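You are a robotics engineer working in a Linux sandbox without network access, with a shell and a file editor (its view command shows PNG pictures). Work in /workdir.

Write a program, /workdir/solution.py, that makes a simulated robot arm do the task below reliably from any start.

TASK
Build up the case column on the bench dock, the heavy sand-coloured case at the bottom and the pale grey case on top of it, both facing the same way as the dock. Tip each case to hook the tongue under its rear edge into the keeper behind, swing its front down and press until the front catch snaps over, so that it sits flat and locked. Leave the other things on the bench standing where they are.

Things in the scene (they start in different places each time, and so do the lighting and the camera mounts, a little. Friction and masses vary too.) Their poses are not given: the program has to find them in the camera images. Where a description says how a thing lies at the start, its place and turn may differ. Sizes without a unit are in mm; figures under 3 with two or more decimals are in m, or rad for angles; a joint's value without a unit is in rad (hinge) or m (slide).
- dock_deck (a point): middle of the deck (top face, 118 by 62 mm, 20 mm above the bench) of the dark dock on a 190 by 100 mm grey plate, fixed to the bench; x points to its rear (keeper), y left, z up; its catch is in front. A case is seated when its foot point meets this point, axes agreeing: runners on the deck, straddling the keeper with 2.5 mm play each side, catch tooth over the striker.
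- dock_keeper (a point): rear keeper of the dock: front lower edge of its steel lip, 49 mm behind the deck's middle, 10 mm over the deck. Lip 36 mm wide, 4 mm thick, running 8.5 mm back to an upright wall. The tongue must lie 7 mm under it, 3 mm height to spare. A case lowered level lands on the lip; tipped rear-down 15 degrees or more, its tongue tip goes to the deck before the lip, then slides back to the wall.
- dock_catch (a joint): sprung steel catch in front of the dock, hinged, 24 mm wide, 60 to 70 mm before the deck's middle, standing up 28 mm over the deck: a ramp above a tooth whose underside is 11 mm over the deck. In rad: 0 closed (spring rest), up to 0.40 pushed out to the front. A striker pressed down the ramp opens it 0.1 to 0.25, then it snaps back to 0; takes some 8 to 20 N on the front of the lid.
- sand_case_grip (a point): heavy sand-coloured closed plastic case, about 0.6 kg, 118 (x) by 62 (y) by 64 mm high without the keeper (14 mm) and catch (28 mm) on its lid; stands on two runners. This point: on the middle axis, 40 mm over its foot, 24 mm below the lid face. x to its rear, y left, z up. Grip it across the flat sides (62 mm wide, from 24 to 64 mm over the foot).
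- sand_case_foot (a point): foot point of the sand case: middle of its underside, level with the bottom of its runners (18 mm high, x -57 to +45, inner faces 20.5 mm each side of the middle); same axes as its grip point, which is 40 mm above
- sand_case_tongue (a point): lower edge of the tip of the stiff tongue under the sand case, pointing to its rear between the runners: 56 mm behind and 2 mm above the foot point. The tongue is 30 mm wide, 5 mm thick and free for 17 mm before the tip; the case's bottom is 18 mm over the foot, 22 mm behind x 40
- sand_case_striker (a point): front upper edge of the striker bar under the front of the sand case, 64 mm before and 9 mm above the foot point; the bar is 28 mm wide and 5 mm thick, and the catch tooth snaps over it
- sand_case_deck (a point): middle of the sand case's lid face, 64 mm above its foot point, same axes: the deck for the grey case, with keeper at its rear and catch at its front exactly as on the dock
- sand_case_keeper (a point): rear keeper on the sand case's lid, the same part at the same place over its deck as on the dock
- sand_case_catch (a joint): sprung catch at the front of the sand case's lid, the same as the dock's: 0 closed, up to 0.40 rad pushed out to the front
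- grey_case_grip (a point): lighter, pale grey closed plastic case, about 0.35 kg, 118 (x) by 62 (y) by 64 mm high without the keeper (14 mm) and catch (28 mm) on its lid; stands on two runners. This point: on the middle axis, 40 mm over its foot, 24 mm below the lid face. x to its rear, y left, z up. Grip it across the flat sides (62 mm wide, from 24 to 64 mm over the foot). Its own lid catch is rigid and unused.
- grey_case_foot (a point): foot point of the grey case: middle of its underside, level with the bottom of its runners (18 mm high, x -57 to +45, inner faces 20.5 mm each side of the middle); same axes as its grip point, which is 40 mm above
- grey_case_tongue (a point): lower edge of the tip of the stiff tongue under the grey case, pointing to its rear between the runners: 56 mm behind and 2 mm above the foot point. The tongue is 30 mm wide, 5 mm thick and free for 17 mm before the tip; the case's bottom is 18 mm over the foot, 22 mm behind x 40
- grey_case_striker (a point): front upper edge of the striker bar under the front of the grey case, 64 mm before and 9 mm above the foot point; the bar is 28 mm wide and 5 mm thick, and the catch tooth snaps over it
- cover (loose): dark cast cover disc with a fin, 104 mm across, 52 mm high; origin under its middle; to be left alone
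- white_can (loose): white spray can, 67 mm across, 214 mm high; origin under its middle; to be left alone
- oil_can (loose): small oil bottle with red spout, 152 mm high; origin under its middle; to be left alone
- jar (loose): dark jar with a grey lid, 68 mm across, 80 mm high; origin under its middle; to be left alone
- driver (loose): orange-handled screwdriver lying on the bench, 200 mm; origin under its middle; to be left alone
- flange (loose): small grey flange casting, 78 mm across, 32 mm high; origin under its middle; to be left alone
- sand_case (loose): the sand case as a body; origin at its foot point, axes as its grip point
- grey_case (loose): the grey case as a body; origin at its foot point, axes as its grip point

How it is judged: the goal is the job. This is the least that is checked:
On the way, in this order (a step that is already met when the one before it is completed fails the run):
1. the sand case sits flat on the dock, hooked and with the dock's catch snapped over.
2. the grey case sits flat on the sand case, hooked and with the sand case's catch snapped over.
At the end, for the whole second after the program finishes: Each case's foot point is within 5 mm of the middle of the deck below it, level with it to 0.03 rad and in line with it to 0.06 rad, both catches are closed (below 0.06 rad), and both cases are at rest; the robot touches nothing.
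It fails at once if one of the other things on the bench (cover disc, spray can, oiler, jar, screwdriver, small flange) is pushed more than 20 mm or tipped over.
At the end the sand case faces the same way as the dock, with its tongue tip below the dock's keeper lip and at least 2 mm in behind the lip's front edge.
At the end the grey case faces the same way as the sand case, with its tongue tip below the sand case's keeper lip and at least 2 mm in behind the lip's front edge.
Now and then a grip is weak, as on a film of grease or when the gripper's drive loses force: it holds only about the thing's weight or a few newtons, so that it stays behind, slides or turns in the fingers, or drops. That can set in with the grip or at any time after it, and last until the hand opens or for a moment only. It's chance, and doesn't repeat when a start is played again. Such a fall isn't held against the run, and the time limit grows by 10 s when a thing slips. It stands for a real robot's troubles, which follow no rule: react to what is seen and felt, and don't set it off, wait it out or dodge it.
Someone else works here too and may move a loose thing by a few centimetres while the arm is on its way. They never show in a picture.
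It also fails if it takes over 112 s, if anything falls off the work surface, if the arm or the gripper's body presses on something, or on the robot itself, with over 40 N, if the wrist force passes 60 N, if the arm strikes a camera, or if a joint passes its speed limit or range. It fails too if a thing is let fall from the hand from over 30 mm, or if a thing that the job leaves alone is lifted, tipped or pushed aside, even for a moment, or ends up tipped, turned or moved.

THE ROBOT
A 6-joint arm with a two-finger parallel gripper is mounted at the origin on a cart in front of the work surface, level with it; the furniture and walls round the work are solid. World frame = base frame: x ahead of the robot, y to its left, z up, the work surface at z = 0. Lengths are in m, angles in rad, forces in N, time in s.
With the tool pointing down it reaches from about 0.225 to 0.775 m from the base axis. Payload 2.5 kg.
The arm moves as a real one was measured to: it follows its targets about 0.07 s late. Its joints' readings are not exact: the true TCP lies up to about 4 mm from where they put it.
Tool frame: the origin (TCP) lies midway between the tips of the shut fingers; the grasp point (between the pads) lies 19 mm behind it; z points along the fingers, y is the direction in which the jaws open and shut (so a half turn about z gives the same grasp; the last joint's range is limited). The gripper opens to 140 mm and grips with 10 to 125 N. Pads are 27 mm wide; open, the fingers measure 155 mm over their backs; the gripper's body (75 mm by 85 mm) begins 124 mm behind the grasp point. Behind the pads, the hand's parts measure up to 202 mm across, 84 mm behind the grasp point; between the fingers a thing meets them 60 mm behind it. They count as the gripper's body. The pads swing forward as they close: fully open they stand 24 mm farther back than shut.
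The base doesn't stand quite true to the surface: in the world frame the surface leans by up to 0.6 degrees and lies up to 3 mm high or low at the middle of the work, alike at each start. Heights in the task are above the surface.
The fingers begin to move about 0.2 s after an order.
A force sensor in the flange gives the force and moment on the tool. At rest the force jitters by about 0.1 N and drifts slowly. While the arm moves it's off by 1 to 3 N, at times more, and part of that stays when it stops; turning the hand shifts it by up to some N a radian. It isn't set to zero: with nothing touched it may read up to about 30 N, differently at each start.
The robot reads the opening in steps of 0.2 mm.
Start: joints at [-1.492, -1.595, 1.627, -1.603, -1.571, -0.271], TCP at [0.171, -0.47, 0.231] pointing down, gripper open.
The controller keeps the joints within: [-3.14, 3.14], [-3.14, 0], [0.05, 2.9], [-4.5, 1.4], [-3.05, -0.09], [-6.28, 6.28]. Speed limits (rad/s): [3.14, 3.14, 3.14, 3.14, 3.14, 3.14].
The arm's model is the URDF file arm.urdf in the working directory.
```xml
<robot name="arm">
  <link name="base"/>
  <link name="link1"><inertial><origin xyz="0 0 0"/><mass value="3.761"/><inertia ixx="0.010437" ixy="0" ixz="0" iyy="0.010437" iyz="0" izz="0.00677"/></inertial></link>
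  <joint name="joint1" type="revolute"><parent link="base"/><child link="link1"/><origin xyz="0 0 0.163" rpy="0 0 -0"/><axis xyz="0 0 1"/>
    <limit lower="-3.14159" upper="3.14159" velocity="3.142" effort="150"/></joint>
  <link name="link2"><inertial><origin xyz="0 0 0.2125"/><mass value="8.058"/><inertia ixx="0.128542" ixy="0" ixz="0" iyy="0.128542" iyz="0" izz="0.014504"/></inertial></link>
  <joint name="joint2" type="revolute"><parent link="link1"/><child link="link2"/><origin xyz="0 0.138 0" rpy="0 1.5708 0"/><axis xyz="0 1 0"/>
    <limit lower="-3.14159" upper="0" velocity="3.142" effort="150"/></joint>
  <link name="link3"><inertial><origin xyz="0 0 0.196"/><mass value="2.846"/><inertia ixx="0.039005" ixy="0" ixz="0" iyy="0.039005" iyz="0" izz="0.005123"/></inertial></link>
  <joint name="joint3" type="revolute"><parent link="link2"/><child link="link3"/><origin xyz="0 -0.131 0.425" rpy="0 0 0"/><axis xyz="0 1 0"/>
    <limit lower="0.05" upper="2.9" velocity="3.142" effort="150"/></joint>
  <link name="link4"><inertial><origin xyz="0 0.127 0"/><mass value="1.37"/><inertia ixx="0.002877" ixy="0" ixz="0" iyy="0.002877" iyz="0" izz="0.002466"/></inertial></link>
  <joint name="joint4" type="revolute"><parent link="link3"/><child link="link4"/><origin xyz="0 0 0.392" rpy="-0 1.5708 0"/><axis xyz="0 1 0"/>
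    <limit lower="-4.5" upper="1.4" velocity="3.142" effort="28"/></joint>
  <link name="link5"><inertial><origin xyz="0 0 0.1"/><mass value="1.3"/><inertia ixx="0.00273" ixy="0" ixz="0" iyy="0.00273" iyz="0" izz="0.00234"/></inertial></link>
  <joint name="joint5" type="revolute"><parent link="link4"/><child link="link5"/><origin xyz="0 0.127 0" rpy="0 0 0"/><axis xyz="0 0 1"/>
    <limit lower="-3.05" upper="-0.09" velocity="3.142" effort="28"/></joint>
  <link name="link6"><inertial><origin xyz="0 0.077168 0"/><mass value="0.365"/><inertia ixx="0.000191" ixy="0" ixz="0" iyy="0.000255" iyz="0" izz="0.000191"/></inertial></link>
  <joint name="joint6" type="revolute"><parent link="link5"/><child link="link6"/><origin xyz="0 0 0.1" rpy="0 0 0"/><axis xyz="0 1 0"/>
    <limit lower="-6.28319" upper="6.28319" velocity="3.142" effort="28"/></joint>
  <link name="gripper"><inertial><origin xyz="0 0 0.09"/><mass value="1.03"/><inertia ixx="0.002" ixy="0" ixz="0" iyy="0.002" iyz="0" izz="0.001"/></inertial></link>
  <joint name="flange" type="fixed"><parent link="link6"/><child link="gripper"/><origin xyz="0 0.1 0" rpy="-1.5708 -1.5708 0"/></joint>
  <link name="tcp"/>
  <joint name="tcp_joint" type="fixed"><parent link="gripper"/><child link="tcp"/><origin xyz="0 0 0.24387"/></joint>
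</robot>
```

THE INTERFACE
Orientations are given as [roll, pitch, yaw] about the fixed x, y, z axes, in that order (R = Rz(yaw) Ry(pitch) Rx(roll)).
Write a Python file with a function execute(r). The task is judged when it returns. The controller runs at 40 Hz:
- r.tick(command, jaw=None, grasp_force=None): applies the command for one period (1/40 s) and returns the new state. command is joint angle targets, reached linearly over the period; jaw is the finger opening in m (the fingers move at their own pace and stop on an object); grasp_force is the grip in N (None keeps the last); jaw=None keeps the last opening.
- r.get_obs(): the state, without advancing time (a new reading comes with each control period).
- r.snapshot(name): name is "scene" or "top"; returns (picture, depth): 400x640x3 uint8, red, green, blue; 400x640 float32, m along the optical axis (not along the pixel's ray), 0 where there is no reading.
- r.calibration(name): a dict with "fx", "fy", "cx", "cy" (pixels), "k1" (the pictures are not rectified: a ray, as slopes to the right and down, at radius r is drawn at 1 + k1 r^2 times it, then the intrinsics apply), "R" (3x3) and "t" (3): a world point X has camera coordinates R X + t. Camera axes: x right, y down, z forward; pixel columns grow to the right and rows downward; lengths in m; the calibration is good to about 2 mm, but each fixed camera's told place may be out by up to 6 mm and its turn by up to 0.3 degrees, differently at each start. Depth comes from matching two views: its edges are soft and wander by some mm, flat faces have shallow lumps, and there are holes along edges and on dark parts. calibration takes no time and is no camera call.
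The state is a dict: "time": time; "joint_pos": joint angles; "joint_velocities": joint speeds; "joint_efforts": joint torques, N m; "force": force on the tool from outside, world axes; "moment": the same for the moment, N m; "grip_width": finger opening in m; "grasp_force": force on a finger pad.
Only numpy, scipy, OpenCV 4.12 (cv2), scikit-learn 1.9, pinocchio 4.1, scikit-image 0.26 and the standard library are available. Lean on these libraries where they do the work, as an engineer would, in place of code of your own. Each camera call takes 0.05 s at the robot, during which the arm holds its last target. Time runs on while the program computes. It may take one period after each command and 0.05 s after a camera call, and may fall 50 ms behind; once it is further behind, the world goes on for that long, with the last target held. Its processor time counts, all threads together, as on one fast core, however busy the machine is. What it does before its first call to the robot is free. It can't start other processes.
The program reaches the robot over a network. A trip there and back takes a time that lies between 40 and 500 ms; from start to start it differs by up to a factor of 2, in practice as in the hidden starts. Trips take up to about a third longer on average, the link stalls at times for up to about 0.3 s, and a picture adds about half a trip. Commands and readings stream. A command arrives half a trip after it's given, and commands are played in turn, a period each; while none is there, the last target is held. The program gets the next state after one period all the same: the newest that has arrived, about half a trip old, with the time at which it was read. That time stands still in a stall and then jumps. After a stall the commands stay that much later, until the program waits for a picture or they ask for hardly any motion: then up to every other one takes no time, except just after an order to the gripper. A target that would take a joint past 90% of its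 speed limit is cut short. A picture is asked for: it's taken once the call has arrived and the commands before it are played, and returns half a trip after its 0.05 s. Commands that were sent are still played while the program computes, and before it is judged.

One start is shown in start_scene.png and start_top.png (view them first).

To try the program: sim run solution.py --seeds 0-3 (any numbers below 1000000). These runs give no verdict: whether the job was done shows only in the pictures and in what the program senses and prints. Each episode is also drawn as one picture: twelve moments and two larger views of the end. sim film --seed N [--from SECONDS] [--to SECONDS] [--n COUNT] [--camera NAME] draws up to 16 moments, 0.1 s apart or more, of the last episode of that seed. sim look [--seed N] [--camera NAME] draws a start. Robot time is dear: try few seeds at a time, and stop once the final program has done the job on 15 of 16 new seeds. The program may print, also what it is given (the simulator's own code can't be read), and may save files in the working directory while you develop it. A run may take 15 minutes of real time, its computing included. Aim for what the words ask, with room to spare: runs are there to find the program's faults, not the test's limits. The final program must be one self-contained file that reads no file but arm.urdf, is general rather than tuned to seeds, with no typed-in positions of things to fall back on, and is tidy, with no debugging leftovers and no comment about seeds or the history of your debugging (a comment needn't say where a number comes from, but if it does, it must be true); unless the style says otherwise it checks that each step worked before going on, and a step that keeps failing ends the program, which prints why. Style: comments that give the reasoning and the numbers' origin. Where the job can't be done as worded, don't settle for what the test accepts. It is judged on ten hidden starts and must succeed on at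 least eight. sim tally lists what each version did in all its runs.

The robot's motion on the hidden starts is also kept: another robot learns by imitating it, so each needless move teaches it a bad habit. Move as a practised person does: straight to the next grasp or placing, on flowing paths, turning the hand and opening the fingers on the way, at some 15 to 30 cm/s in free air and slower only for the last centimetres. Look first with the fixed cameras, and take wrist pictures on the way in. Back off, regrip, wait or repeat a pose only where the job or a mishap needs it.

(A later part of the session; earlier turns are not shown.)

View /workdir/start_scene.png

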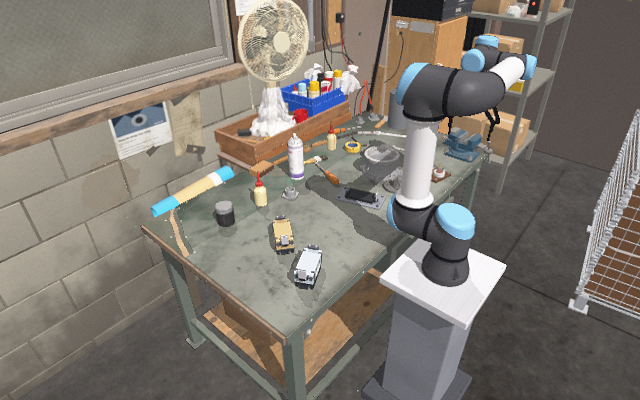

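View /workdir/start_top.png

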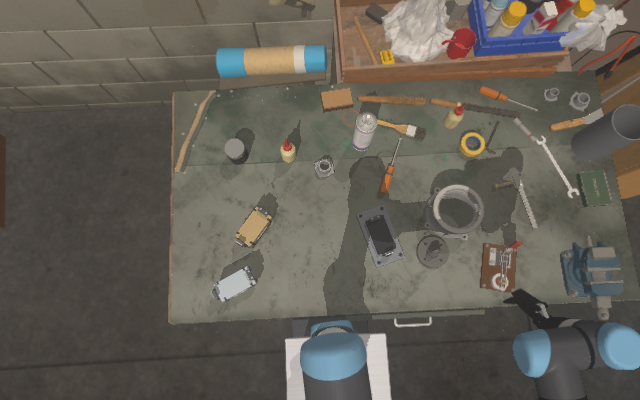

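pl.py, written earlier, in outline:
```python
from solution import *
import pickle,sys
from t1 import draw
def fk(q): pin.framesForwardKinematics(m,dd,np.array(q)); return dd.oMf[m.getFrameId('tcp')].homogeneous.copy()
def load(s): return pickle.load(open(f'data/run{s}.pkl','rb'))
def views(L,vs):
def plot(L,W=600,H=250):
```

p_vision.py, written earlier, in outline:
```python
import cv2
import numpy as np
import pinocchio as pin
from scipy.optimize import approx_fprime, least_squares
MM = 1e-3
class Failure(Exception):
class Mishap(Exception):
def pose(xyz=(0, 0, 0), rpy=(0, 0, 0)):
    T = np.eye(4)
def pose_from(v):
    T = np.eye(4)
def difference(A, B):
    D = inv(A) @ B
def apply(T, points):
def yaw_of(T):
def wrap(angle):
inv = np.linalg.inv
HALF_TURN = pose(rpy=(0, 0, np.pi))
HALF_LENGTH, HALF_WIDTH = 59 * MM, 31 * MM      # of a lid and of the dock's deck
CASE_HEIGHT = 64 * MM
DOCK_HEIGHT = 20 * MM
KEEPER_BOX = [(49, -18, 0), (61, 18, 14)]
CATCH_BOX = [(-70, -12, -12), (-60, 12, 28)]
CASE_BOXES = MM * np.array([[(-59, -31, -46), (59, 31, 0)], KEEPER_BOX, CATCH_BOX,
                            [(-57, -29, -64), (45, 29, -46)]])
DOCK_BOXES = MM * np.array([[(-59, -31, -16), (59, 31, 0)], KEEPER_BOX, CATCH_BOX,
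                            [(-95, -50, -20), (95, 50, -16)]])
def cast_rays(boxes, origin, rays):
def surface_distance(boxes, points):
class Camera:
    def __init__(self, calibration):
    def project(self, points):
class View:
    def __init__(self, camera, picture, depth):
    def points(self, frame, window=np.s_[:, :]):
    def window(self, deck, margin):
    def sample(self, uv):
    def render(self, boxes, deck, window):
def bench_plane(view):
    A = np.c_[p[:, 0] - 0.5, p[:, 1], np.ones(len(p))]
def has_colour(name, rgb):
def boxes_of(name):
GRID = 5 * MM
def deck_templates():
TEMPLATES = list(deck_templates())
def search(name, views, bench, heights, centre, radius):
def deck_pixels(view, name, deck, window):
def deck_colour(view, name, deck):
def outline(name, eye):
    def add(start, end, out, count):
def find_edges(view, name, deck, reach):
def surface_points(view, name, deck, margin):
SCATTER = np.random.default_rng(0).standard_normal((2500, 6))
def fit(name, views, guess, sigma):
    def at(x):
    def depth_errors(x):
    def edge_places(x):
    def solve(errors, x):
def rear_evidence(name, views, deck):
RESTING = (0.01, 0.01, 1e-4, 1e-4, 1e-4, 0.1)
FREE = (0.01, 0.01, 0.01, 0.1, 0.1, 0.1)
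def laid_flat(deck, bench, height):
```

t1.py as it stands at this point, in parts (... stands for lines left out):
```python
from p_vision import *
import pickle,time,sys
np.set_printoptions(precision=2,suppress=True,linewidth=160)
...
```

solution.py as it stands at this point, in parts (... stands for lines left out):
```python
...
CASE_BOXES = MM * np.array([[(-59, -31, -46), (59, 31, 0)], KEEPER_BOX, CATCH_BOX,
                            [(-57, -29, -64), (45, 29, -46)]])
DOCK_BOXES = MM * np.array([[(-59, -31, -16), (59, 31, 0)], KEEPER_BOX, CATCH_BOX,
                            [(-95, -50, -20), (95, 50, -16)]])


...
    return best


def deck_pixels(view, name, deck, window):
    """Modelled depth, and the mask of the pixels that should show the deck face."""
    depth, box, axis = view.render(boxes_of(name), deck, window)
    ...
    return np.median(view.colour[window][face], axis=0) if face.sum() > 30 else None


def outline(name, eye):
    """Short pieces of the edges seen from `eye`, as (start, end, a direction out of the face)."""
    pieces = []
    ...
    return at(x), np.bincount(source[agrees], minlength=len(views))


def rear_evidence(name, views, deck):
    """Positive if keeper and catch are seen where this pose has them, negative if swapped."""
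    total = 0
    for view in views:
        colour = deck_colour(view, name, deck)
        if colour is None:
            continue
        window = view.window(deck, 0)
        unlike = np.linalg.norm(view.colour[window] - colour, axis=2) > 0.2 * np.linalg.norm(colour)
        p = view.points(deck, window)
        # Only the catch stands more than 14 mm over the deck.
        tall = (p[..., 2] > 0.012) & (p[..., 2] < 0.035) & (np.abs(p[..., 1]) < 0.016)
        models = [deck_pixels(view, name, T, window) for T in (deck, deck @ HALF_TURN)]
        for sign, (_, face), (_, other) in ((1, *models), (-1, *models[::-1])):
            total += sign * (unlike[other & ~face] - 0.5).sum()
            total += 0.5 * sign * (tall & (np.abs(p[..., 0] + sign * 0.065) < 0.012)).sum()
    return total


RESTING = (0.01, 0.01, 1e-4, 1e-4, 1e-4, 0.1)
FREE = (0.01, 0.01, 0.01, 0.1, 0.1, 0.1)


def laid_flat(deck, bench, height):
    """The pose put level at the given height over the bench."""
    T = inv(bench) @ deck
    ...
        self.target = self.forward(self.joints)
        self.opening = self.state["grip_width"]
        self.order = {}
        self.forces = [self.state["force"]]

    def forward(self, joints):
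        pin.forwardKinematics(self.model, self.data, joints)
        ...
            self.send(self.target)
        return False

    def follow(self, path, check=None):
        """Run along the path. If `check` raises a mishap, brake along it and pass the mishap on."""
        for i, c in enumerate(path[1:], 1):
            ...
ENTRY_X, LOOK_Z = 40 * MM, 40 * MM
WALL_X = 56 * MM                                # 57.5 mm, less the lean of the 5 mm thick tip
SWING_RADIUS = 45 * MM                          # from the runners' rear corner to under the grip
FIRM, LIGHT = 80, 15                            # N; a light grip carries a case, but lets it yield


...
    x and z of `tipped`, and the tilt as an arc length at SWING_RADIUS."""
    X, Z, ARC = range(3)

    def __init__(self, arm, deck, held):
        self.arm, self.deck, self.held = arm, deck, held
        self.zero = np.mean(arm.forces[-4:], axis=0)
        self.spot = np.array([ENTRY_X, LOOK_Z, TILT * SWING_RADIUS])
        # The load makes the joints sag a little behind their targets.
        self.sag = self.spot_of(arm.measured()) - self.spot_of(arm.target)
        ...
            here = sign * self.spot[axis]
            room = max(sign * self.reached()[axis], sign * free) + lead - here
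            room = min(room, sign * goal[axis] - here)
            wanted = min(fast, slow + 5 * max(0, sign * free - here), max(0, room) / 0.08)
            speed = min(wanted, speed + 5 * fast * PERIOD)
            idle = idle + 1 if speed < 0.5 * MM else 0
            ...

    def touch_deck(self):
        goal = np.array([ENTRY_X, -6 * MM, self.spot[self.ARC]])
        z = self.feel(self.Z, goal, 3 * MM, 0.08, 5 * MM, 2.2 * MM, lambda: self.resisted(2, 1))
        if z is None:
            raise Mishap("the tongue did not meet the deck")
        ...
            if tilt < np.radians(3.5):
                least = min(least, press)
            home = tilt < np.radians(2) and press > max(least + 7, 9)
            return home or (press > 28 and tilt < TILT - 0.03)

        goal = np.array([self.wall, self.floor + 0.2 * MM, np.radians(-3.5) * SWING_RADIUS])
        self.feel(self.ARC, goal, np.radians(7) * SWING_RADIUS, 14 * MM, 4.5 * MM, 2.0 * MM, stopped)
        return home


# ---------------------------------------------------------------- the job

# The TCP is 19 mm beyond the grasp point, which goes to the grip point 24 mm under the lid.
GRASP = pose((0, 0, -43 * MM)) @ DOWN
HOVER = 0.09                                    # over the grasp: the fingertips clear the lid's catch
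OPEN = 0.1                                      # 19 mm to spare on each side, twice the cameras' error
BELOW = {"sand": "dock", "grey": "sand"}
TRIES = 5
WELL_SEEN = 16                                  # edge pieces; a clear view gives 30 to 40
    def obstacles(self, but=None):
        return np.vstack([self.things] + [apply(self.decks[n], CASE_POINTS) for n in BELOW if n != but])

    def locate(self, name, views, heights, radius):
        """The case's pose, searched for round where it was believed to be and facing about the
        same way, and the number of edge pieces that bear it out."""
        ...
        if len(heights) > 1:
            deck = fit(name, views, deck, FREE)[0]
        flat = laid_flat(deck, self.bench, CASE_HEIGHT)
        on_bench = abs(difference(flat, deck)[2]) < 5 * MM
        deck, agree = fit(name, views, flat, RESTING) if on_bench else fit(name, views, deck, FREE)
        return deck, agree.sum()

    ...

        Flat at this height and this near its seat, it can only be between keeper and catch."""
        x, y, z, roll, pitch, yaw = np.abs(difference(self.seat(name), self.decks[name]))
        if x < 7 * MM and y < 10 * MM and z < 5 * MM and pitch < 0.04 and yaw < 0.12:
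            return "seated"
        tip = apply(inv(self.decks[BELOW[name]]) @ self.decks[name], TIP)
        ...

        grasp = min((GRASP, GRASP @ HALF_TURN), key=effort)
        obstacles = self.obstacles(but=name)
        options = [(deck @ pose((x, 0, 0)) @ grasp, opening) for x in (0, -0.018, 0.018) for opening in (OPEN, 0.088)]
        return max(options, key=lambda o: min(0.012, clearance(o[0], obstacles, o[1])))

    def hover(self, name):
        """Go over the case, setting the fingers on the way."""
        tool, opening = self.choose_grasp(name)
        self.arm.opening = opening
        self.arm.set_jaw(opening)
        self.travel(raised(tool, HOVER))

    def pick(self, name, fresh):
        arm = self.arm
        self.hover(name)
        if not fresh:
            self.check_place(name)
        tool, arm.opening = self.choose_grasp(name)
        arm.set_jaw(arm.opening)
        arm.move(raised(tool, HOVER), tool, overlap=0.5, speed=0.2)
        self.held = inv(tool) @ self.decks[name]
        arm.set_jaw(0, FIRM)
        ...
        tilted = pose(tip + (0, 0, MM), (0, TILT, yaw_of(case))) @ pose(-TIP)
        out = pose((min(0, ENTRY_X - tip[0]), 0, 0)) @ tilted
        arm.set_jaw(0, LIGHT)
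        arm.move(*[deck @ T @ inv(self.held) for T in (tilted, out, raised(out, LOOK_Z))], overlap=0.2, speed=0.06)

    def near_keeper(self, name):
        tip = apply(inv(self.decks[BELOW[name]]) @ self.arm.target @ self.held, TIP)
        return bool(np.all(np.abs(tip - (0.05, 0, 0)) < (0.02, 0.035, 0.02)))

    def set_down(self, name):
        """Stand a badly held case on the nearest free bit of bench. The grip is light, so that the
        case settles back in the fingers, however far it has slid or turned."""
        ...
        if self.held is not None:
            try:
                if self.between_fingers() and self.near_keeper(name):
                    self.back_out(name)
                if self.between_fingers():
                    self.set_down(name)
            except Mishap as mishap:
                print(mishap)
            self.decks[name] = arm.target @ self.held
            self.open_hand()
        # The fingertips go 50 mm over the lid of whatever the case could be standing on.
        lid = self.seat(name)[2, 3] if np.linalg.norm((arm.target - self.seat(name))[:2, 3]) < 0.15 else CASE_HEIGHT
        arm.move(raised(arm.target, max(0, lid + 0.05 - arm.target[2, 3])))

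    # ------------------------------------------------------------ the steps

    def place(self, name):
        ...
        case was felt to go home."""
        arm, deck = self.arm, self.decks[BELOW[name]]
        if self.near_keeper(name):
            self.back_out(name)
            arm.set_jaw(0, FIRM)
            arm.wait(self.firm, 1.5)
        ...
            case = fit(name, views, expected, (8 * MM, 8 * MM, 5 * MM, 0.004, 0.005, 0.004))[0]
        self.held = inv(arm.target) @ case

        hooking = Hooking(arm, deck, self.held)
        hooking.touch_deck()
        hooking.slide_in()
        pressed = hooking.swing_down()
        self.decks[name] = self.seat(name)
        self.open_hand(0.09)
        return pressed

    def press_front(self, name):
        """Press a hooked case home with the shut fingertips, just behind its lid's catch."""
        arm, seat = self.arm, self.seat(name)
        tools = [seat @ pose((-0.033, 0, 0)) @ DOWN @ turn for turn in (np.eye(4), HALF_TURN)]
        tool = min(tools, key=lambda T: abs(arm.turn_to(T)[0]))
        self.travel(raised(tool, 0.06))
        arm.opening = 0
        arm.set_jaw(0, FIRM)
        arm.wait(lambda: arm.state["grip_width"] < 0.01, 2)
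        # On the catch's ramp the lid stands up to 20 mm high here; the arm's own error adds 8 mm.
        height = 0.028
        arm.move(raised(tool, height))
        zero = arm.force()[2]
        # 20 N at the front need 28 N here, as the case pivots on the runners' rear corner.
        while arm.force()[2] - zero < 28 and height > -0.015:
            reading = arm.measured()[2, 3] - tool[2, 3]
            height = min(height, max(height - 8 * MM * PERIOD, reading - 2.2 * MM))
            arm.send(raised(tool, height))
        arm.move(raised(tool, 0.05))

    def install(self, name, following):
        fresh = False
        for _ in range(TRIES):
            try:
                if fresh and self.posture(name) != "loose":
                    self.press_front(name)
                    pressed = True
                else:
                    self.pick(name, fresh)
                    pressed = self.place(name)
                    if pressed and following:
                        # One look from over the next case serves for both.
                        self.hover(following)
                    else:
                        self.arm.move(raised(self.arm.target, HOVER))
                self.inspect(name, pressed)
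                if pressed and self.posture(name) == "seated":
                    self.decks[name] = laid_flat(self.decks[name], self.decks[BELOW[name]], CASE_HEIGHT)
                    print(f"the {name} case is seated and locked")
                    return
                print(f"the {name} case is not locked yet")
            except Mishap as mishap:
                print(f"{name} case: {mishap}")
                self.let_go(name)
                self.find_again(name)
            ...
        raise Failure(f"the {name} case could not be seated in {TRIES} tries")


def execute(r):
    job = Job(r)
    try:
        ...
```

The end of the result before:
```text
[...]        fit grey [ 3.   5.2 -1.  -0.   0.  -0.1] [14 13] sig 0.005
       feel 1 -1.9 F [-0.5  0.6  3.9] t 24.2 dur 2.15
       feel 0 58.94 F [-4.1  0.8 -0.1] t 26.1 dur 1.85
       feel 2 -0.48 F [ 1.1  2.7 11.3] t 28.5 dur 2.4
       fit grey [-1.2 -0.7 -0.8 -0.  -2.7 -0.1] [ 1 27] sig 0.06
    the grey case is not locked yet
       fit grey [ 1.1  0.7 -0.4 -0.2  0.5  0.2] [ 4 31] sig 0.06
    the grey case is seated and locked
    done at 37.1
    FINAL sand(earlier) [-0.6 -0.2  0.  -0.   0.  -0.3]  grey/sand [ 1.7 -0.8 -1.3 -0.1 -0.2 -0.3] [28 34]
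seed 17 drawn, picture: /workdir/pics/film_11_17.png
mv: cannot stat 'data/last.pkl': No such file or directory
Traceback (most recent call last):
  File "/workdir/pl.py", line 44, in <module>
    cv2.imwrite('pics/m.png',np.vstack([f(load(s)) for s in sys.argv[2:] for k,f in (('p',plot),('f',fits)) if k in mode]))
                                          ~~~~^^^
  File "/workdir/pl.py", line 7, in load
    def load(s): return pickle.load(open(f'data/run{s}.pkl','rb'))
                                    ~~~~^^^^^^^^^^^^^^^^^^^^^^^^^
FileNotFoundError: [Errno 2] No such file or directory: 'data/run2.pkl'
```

```bash
cd /workdir; python pl.py pf 3 17; sim film --seed 2 --from 24 --to 42 --n 12 --camera scene
```

View /workdir/pics/m.png

View /workdir/pics/film_8_2.png

```text
picture: /workdir/pics/part_1_2.png
```

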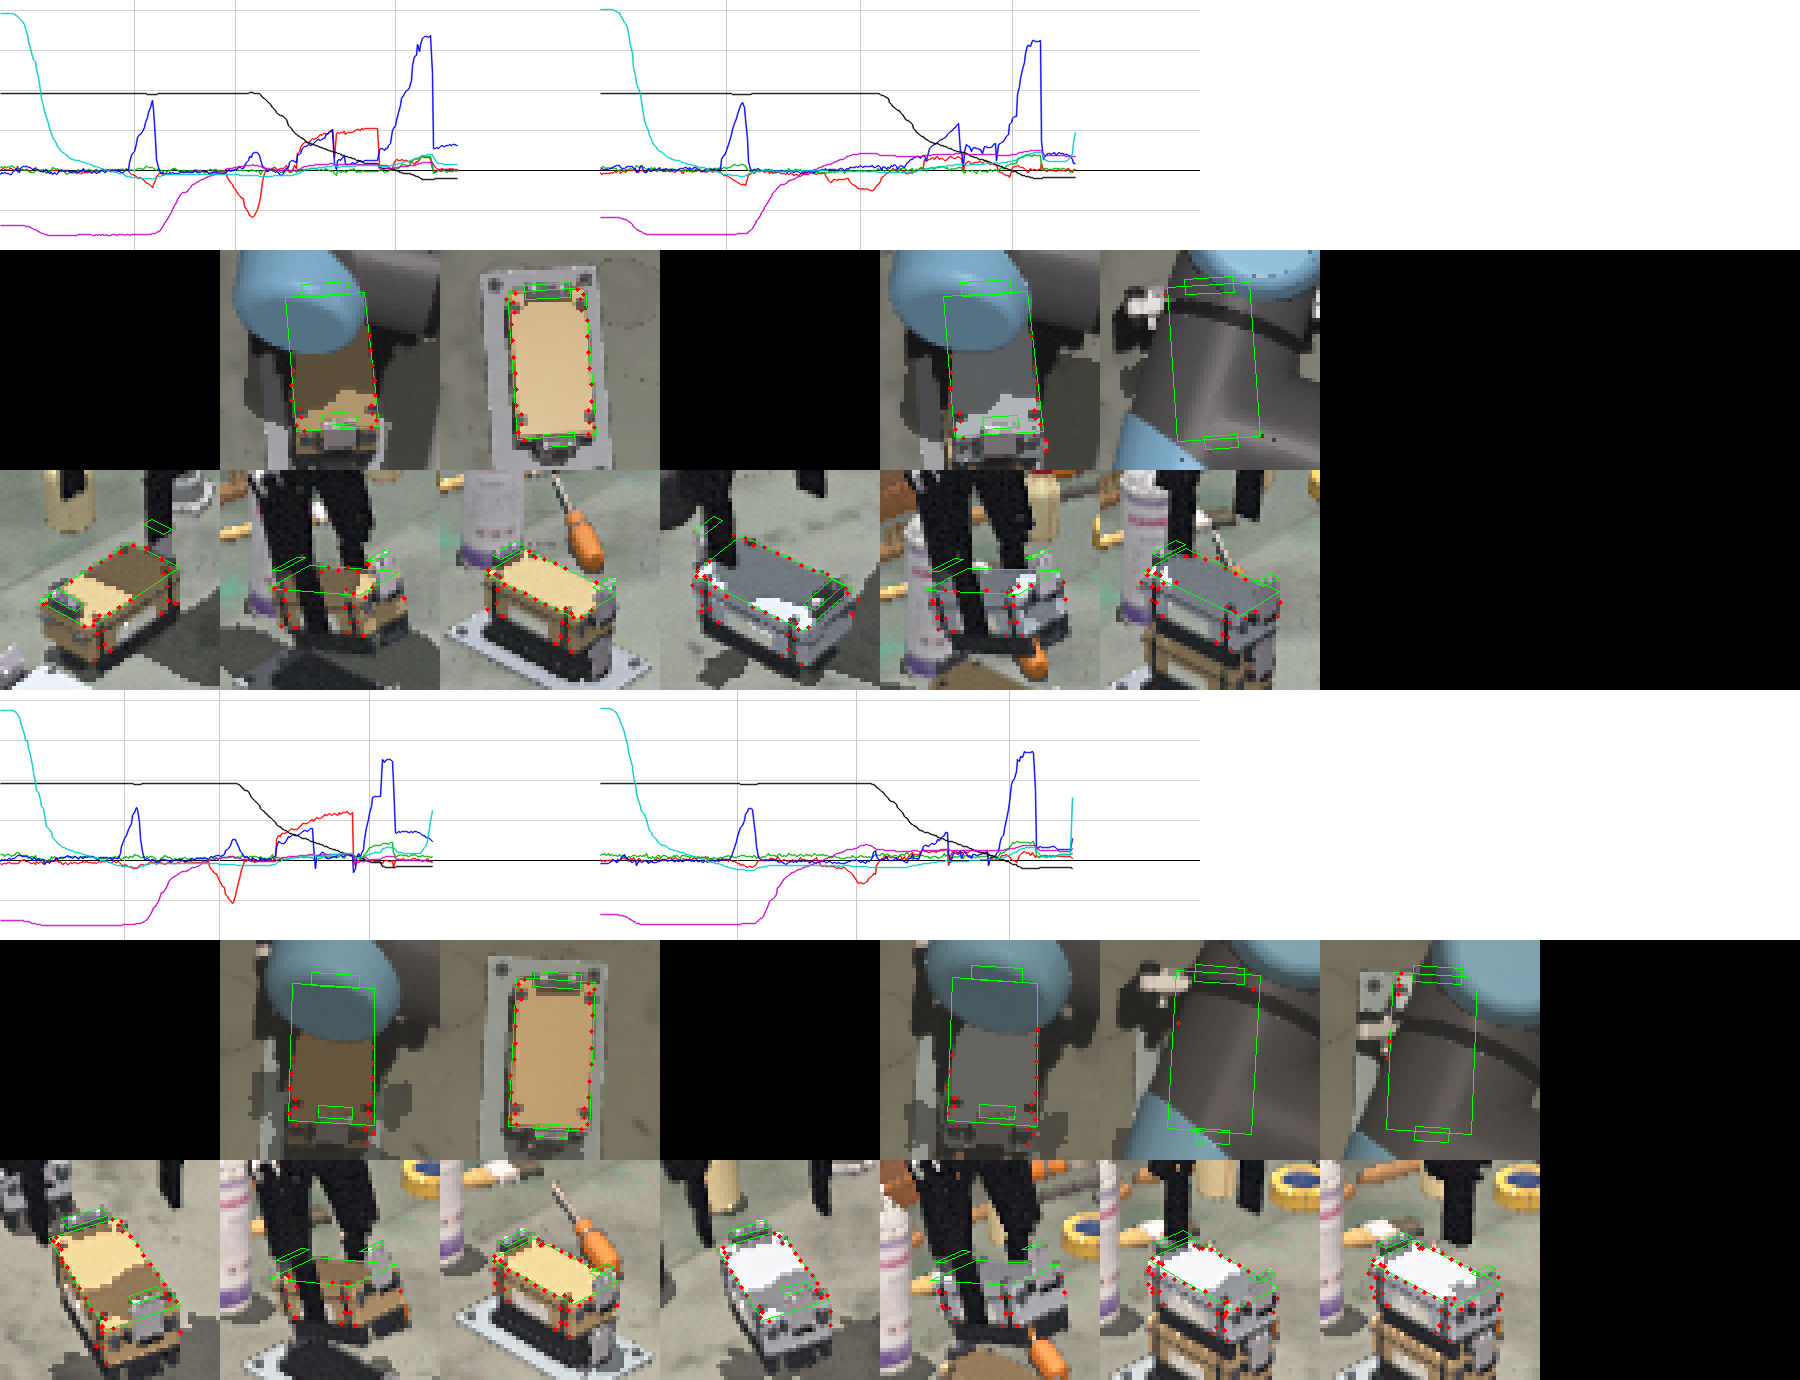

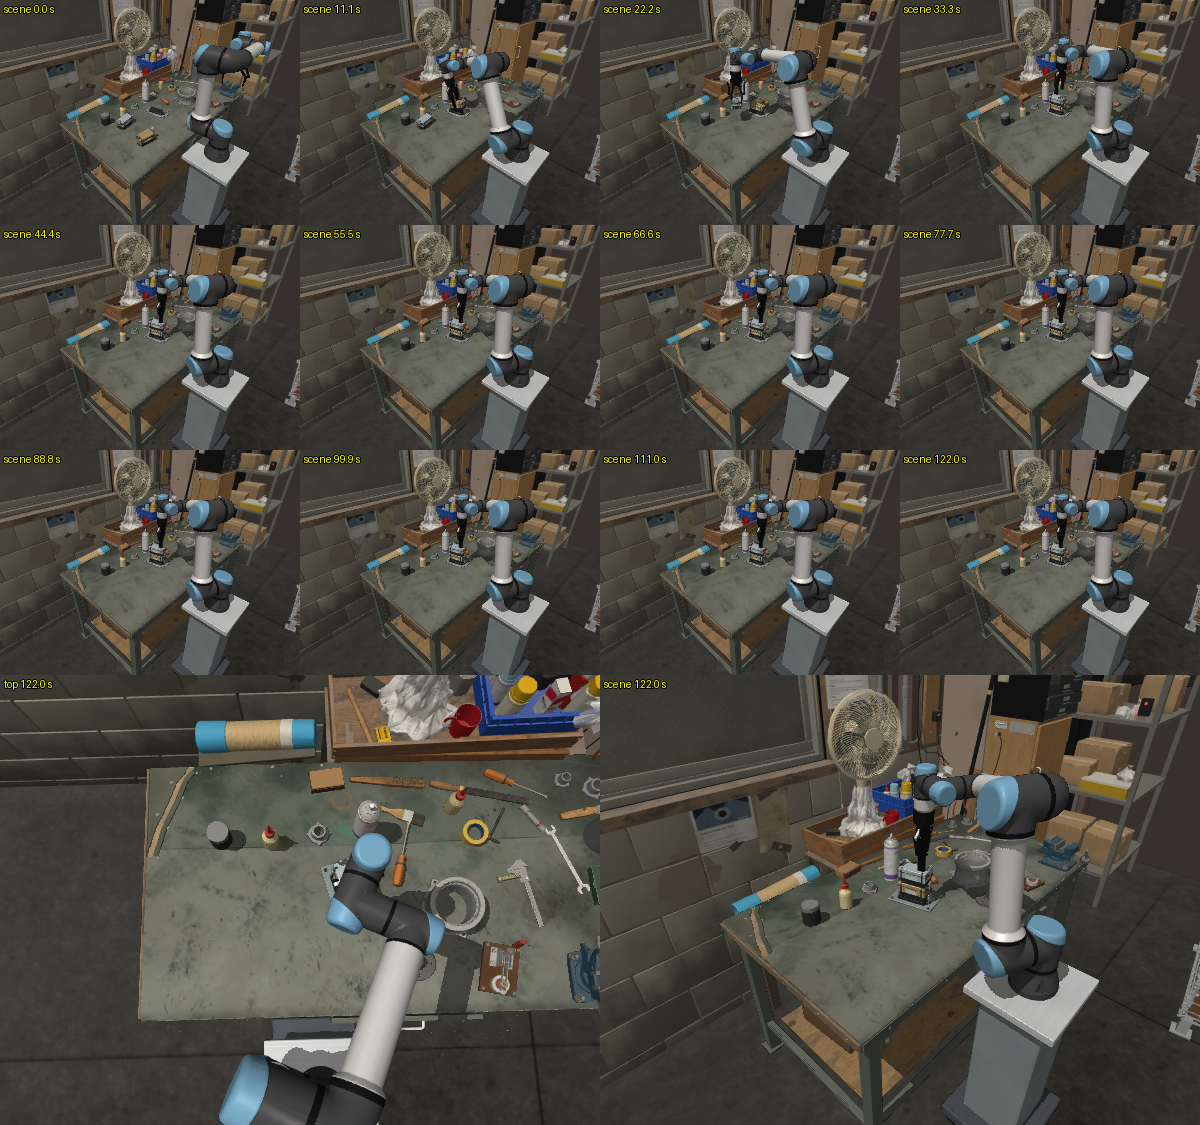

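```bash
cd /workdir; python - <<'E'
s=open('p_job.py').read()
def rep(a,b,new):
    global s
    i=s.index(a); j=s.index(b,i); s=s[:i]+new+s[j:]
def sub(a,b):
    global s
    assert a in s,a
    s=s.replace(a,b)
sub('''    def __init__(self, arm, deck, held):
''','''    def __init__(self, arm, deck, held, x, z, tilt):
''')
sub("self.spot = np.array([ENTRY_X, LOOK_Z, TILT * SWING_RADIUS])","self.spot = np.array([x, z, tilt * SWING_RADIUS])")
sub("Hooking(arm, deck, self.held)","Hooking(arm, deck, self.held, ENTRY_X, LOOK_Z, TILT)")
sub("wanted = min(fast, slow + 5 * max(0, sign * free - here), max(0, room) / 0.08)","braking = np.sqrt(slow ** 2 + 5 * fast * max(0, sign * free - here))\n            wanted = min(fast, braking, max(0, room) / 0.06)")
sub("goal, 3 * MM, 0.08, 5 * MM,","goal, 2.5 * MM, 0.08, 5 * MM,")
sub('''        return home

''','''        return home

    def lower(self, free, force):
        """Go straight down, slowly from the height `free`; True if `force` was met."""
        goal = self.spot * (1, 0, 1) - (0, 10 * MM, 0)
        return self.feel(self.Z, goal, free, 0.08, 9 * MM, 2.8 * MM, lambda: self.force()[2] > force) is not None

''')
sub('''        self.forces = [self.state["force"]]
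''','''        self.forces = [self.state["force"]]
''')
sub('''    def follow(self''','''    def settle(self):
        """Hold still until the readings, which come late, have caught up with the last move."""
        self.wait(lambda: np.abs(self.state["joint_velocities"]).max() < 0.01
                  and np.linalg.norm((self.measured() - self.target)[:3, 3]) < 1.5 * MM, 1.2)

    def follow(self''')
sub("FIRM, LIGHT = 80, 15 ","FIRM, LIGHT = 80, 20 ")
sub("OPEN = 0.1                                      # 19 mm to spare on each side, twice the cameras' error\n","OPEN = 0.09                                     # to let go: 14 mm clear of each wall\n")
sub("self.open_hand(0.09)","self.open_hand()")
rep("        options = [(deck","    def hover(",'''
        def room(option):
            x, opening = option
            outside = clearance(deck @ pose((x, 0, 0)) @ grasp, obstacles, opening)
            return min(opening / 2 - HALF_WIDTH, outside) - 0.3 * abs(x)

        # 110 mm leaves 24 mm beside each wall, twice what cameras and arm together can be out.
        x, opening = max([(x, w) for x in (0, -0.018, 0.018) for w in (0.11, 0.1, 0.09)], key=room)
        return deck @ pose((x, 0, 0)) @ grasp, opening

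''')
sub("self.travel(raised(tool, HOVER))","self.travel(tool @ pose((0, 0, -HOVER)))")
sub("arm.move(raised(tool, HOVER), tool,","arm.move(tool @ pose((0, 0, -HOVER)), tool,")
sub("    def pick(self, name, fresh):","    def pick(self, name):")
sub("        if not fresh:\n            self.check_place","        if self.on_bench(self.decks[name]):\n            self.check_place")
sub("self.pick(name, fresh)","self.pick(name)")
sub("        on_bench = abs(difference(flat, deck)[2]) < 5 * MM\n","")
sub("RESTING) if on_bench else","RESTING) if self.on_bench(deck) else")
sub("    def locate(",'''    def on_bench(self, deck):
        return abs((inv(self.bench) @ deck)[2, 3] - CASE_HEIGHT) < 5 * MM

    def locate(''')
sub("overlap=0.2, speed=0.06)\n","overlap=0.2, speed=0.06)\n        arm.set_jaw(0, FIRM)\n        arm.wait(self.firm, 1)\n        arm.settle()\n")
sub('''            self.back_out(name)
            arm.set_jaw(0, FIRM)
            arm.wait(self.firm, 1.5)
''','''            self.back_out(name)
''')
rep("    def set_down(","    # ------------------------------------------------------------ the steps",'''    def free_place(self, name):
        """The nearest place on the bench for the held case: where it stood, if it is still there."""
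        here = laid_flat(self.arm.target @ self.held, self.bench, CASE_HEIGHT)
        if self.on_bench(self.decks[name]) and np.linalg.norm((here - self.decks[name])[:3, 3]) < 0.04:
            return self.decks[name]
        obstacles = self.obstacles(but=name)
        shifts = 0.025 * (np.indices((25, 25)).reshape(2, -1).T - 12)
        for shift in shifts[np.argsort(np.linalg.norm(shifts, axis=1))]:
            deck = laid_flat(pose((*shift, 0)) @ here, self.bench, CASE_HEIGHT)
            x, y = deck[:2, 3]
            within = x > 0.35 and abs(y) < 0.38 and np.hypot(x, y) < 0.7
            if within and clearance(deck @ inv(self.held), obstacles, OPEN, self.held) > 0.03:
                return deck
        raise Failure("there is no free place to set the case down")

    def set_down(self, name):
        """Stand a badly held case on the bench, by feel, as it may hang 30 mm low in the fingers."""
        arm, deck = self.arm, self.free_place(name)
        tool = deck @ inv(self.held)

        def still_there():
            if not self.between_fingers():
                raise Mishap("the case has left the hand")

        height = 0.04
        if np.linalg.norm((tool - arm.target)[:2, 3]) < 0.04:
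            height = np.clip((arm.target - tool)[2, 3], 0, height)
            arm.move(raised(tool, height), speed=0.1, check=still_there)
        else:
            arm.follow(arm.route(raised(tool, height), self.obstacles(but=name), self.held), still_there)
        arm.settle()
        still_there()
        Hooking(arm, deck @ pose((0, 0, -CASE_HEIGHT)), self.held, TIP[0], height, 0).lower(0.03, 9)

    def let_go(self, name):
        """After a mishap: leave the case where it can stand, and rise clear of it."""
        arm = self.arm
        if self.held is not None:
            arm.settle()
            try:
                if self.between_fingers() and self.near_keeper(name):
                    self.back_out(name)
                if self.between_fingers():
                    self.set_down(name)
            except Mishap as mishap:
                print(f"{name} case: {mishap}")
            self.decks[name] = arm.target @ self.held
            self.open_hand()
        # The fingertips go 50 mm over the lid of whatever the case could be standing on.
        over_seat = np.linalg.norm((arm.target - self.seat(name))[:2, 3]) < 0.13
        lid = self.seat(name)[2, 3] + 0.02 if over_seat else CASE_HEIGHT
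        arm.move(raised(arm.target, max(0, lid + 0.05 - arm.target[2, 3])))

    def withdraw(self):
        """Lift the hand off the case and take it to the right, out of both cameras' way."""
        lifted = raised(self.arm.target, max(0, self.seat("grey")[2, 3] + 0.06 - self.arm.target[2, 3]))
        self.arm.move(lifted, pose((-0.03, -0.13, 0.01)) @ lifted, overlap=0.35)

''')
rep("    def press_front(","def execute",'''    def press_front(self, name):
        """Press a hooked case home with the shut fingertips, just behind its lid's catch."""
        arm, seat, spot = self.arm, self.seat(name), (-0.033, 0, 0)
        tools = [seat @ pose(spot) @ DOWN @ turn for turn in (np.eye(4), HALF_TURN)]
        tool = min(tools, key=lambda T: abs(arm.turn_to(T)[0]))
        arm.opening = 0
        arm.set_jaw(0, FIRM)
        self.travel(raised(tool, 0.05))
        if not arm.wait(lambda: arm.state["grip_width"] < 0.01, 2):
            raise Failure("the gripper does not close")
        arm.settle()
        lid = apply(inv(seat) @ self.decks[name], spot)[2]
        # The catch needs up to 20 N at the front, which is 25 N here plus the case's own weight.
        hooking = Hooking(arm, self.decks[BELOW[name]], inv(tool) @ seat, TIP[0], 0.05, 0)
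        return hooking.lower(lid + 8 * MM, 25)

    def install(self, name, following):
        for _ in range(TRIES):
            try:
                if self.posture(name) == "loose":
                    self.pick(name)
                    pressed = self.place(name)
                else:
                    pressed = self.press_front(name)
                if pressed and following:
                    # One look from over the next case serves for both.
                    self.hover(following)
                else:
                    self.withdraw()
                self.inspect(name, pressed)
                if pressed and self.posture(name) == "seated":
                    self.decks[name] = laid_flat(self.decks[name], self.decks[BELOW[name]], CASE_HEIGHT)
                    print(f"the {name} case is seated and locked")
                    return
                print(f"the {name} case is not locked yet")
            except Mishap as mishap:
                print(f"{name} case: {mishap}")
                self.let_go(name)
                self.find_again(name)
        raise Failure(f"the {name} case could not be seated in {TRIES} tries")


''')
sub("pitch < 0.04 and","pitch < 0.05 and")
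open('p_job.py','w').write(s)

s=open('p_vision.py').read()
rep("def deck_pixels(","def outline(","")
rep("def rear_evidence(","RESTING =",'''def rear_evidence(name, views, deck):
    """Positive if keeper and catch are seen where this pose has them, negative if swapped.

    Counts the pixels where one way round shows bare deck (or the dock's bare plate) and the other
    does not, and the readings high enough to be the catch."""
    total = 0
    for view in views:
        window = view.window(deck, 0)
        colour, p = view.colour[window], view.points(deck, window)
        models = [view.render(boxes_of(name), T, window) for T in (deck, deck @ HALF_TURN)]
        in_sight = view.depth[window] > np.minimum(models[0][0], models[1][0]) - 0.03
        for part in (0, 3) if name == "dock" else (0,):
            this, other = (np.isfinite(depth) & (box == part) & (axis == 2) & in_sight for depth, box, axis in models)
            if (this & other).sum() > 30:
                bare = np.median(colour[this & other], axis=0)
                unlike = (np.linalg.norm(colour - bare, axis=2) > 0.2 * np.linalg.norm(bare)) - 0.5
                total += unlike[other & ~this].sum() - unlike[this & ~other].sum()
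        tall = (p[..., 2] > 0.012) & (p[..., 2] < 0.035) & (np.abs(p[..., 1]) < 0.016)
        tall &= np.abs(np.abs(p[..., 0]) - 0.065) < 0.012
        total -= 0.5 * np.sign(p[..., 0][tall]).sum()
    return total


''')
sub("[(-95, -50, -20), (95, 50, -16)]])","[(-95, -50, -20), (95, 50, -16)], [(-74, -18, -16), (-59, 18, -6)]])")
open('p_vision.py','w').write(s)
E
cat p_vision.py p_job.py > solution.py
cat > t5.py <<'E'
from pl import *
import glob,io,contextlib
class R:
    def __init__(s,cal,p): s.cal=cal; s.p=p
    def calibration(s,n): return s.cal[n]
    def snapshot(s,n): return s.p[n]
    def get_obs(s): return dict(joint_pos=[-1.492, -1.595, 1.627, -1.603, -1.571, -0.271],grip_width=.14,force=np.zeros(3))
for f in sorted(glob.glob('data/s?.pkl')+glob.glob('data/run*.pkl')):
    d=pickle.load(open(f,'rb'))
    r=R(d['cal'],{n:p for n,_,p in d['pics'][:2]}) if 'cal' in d else R({n:d[n+'_cal'] for n in('top','scene')},{n:d[n][0] for n in('top','scene')})
    j=Job(r); j.survey(); V=j.look()
    print(f,[(n,[round(float(rear_evidence(n,[v],T))) for v in V],round(np.degrees(yaw_of(T)))) for n,T in j.decks.items()])
E
sed -i 's/^from p_vision import/from solution import/' t1.py; python t5.py
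```

```text
data/run0.pkl [('dock', [54, 23], -6), ('sand', [44, 14], 85), ('grey', [30, 23], -55)]
data/run14.pkl [('dock', [37, 12], 13), ('sand', [34, 20], -170), ('grey', [31, 13], 163)]
data/run17.pkl [('dock', [46, 30], -5), ('sand', [32, 28], -22), ('grey', [38, 20], -20)]
data/run3.pkl [('dock', [38, 26], 3), ('sand', [35, 10], 96), ('grey', [30, 20], -169)]
data/s0.pkl [('dock', [53, 24], -6), ('sand', [44, 12], 85), ('grey', [31, 23], -55)]
data/s1.pkl [('dock', [60, 28], 15), ('sand', [28, 18], -127), ('grey', [43, 18], 105)]
data/s2.pkl [('dock', [63, 20], 15), ('sand', [42, 20], 82), ('grey', [13, 4], -79)]
data/s3.pkl [('dock', [37, 27], 3), ('sand', [42, 9], 96), ('grey', [28, 17], -169)]
```

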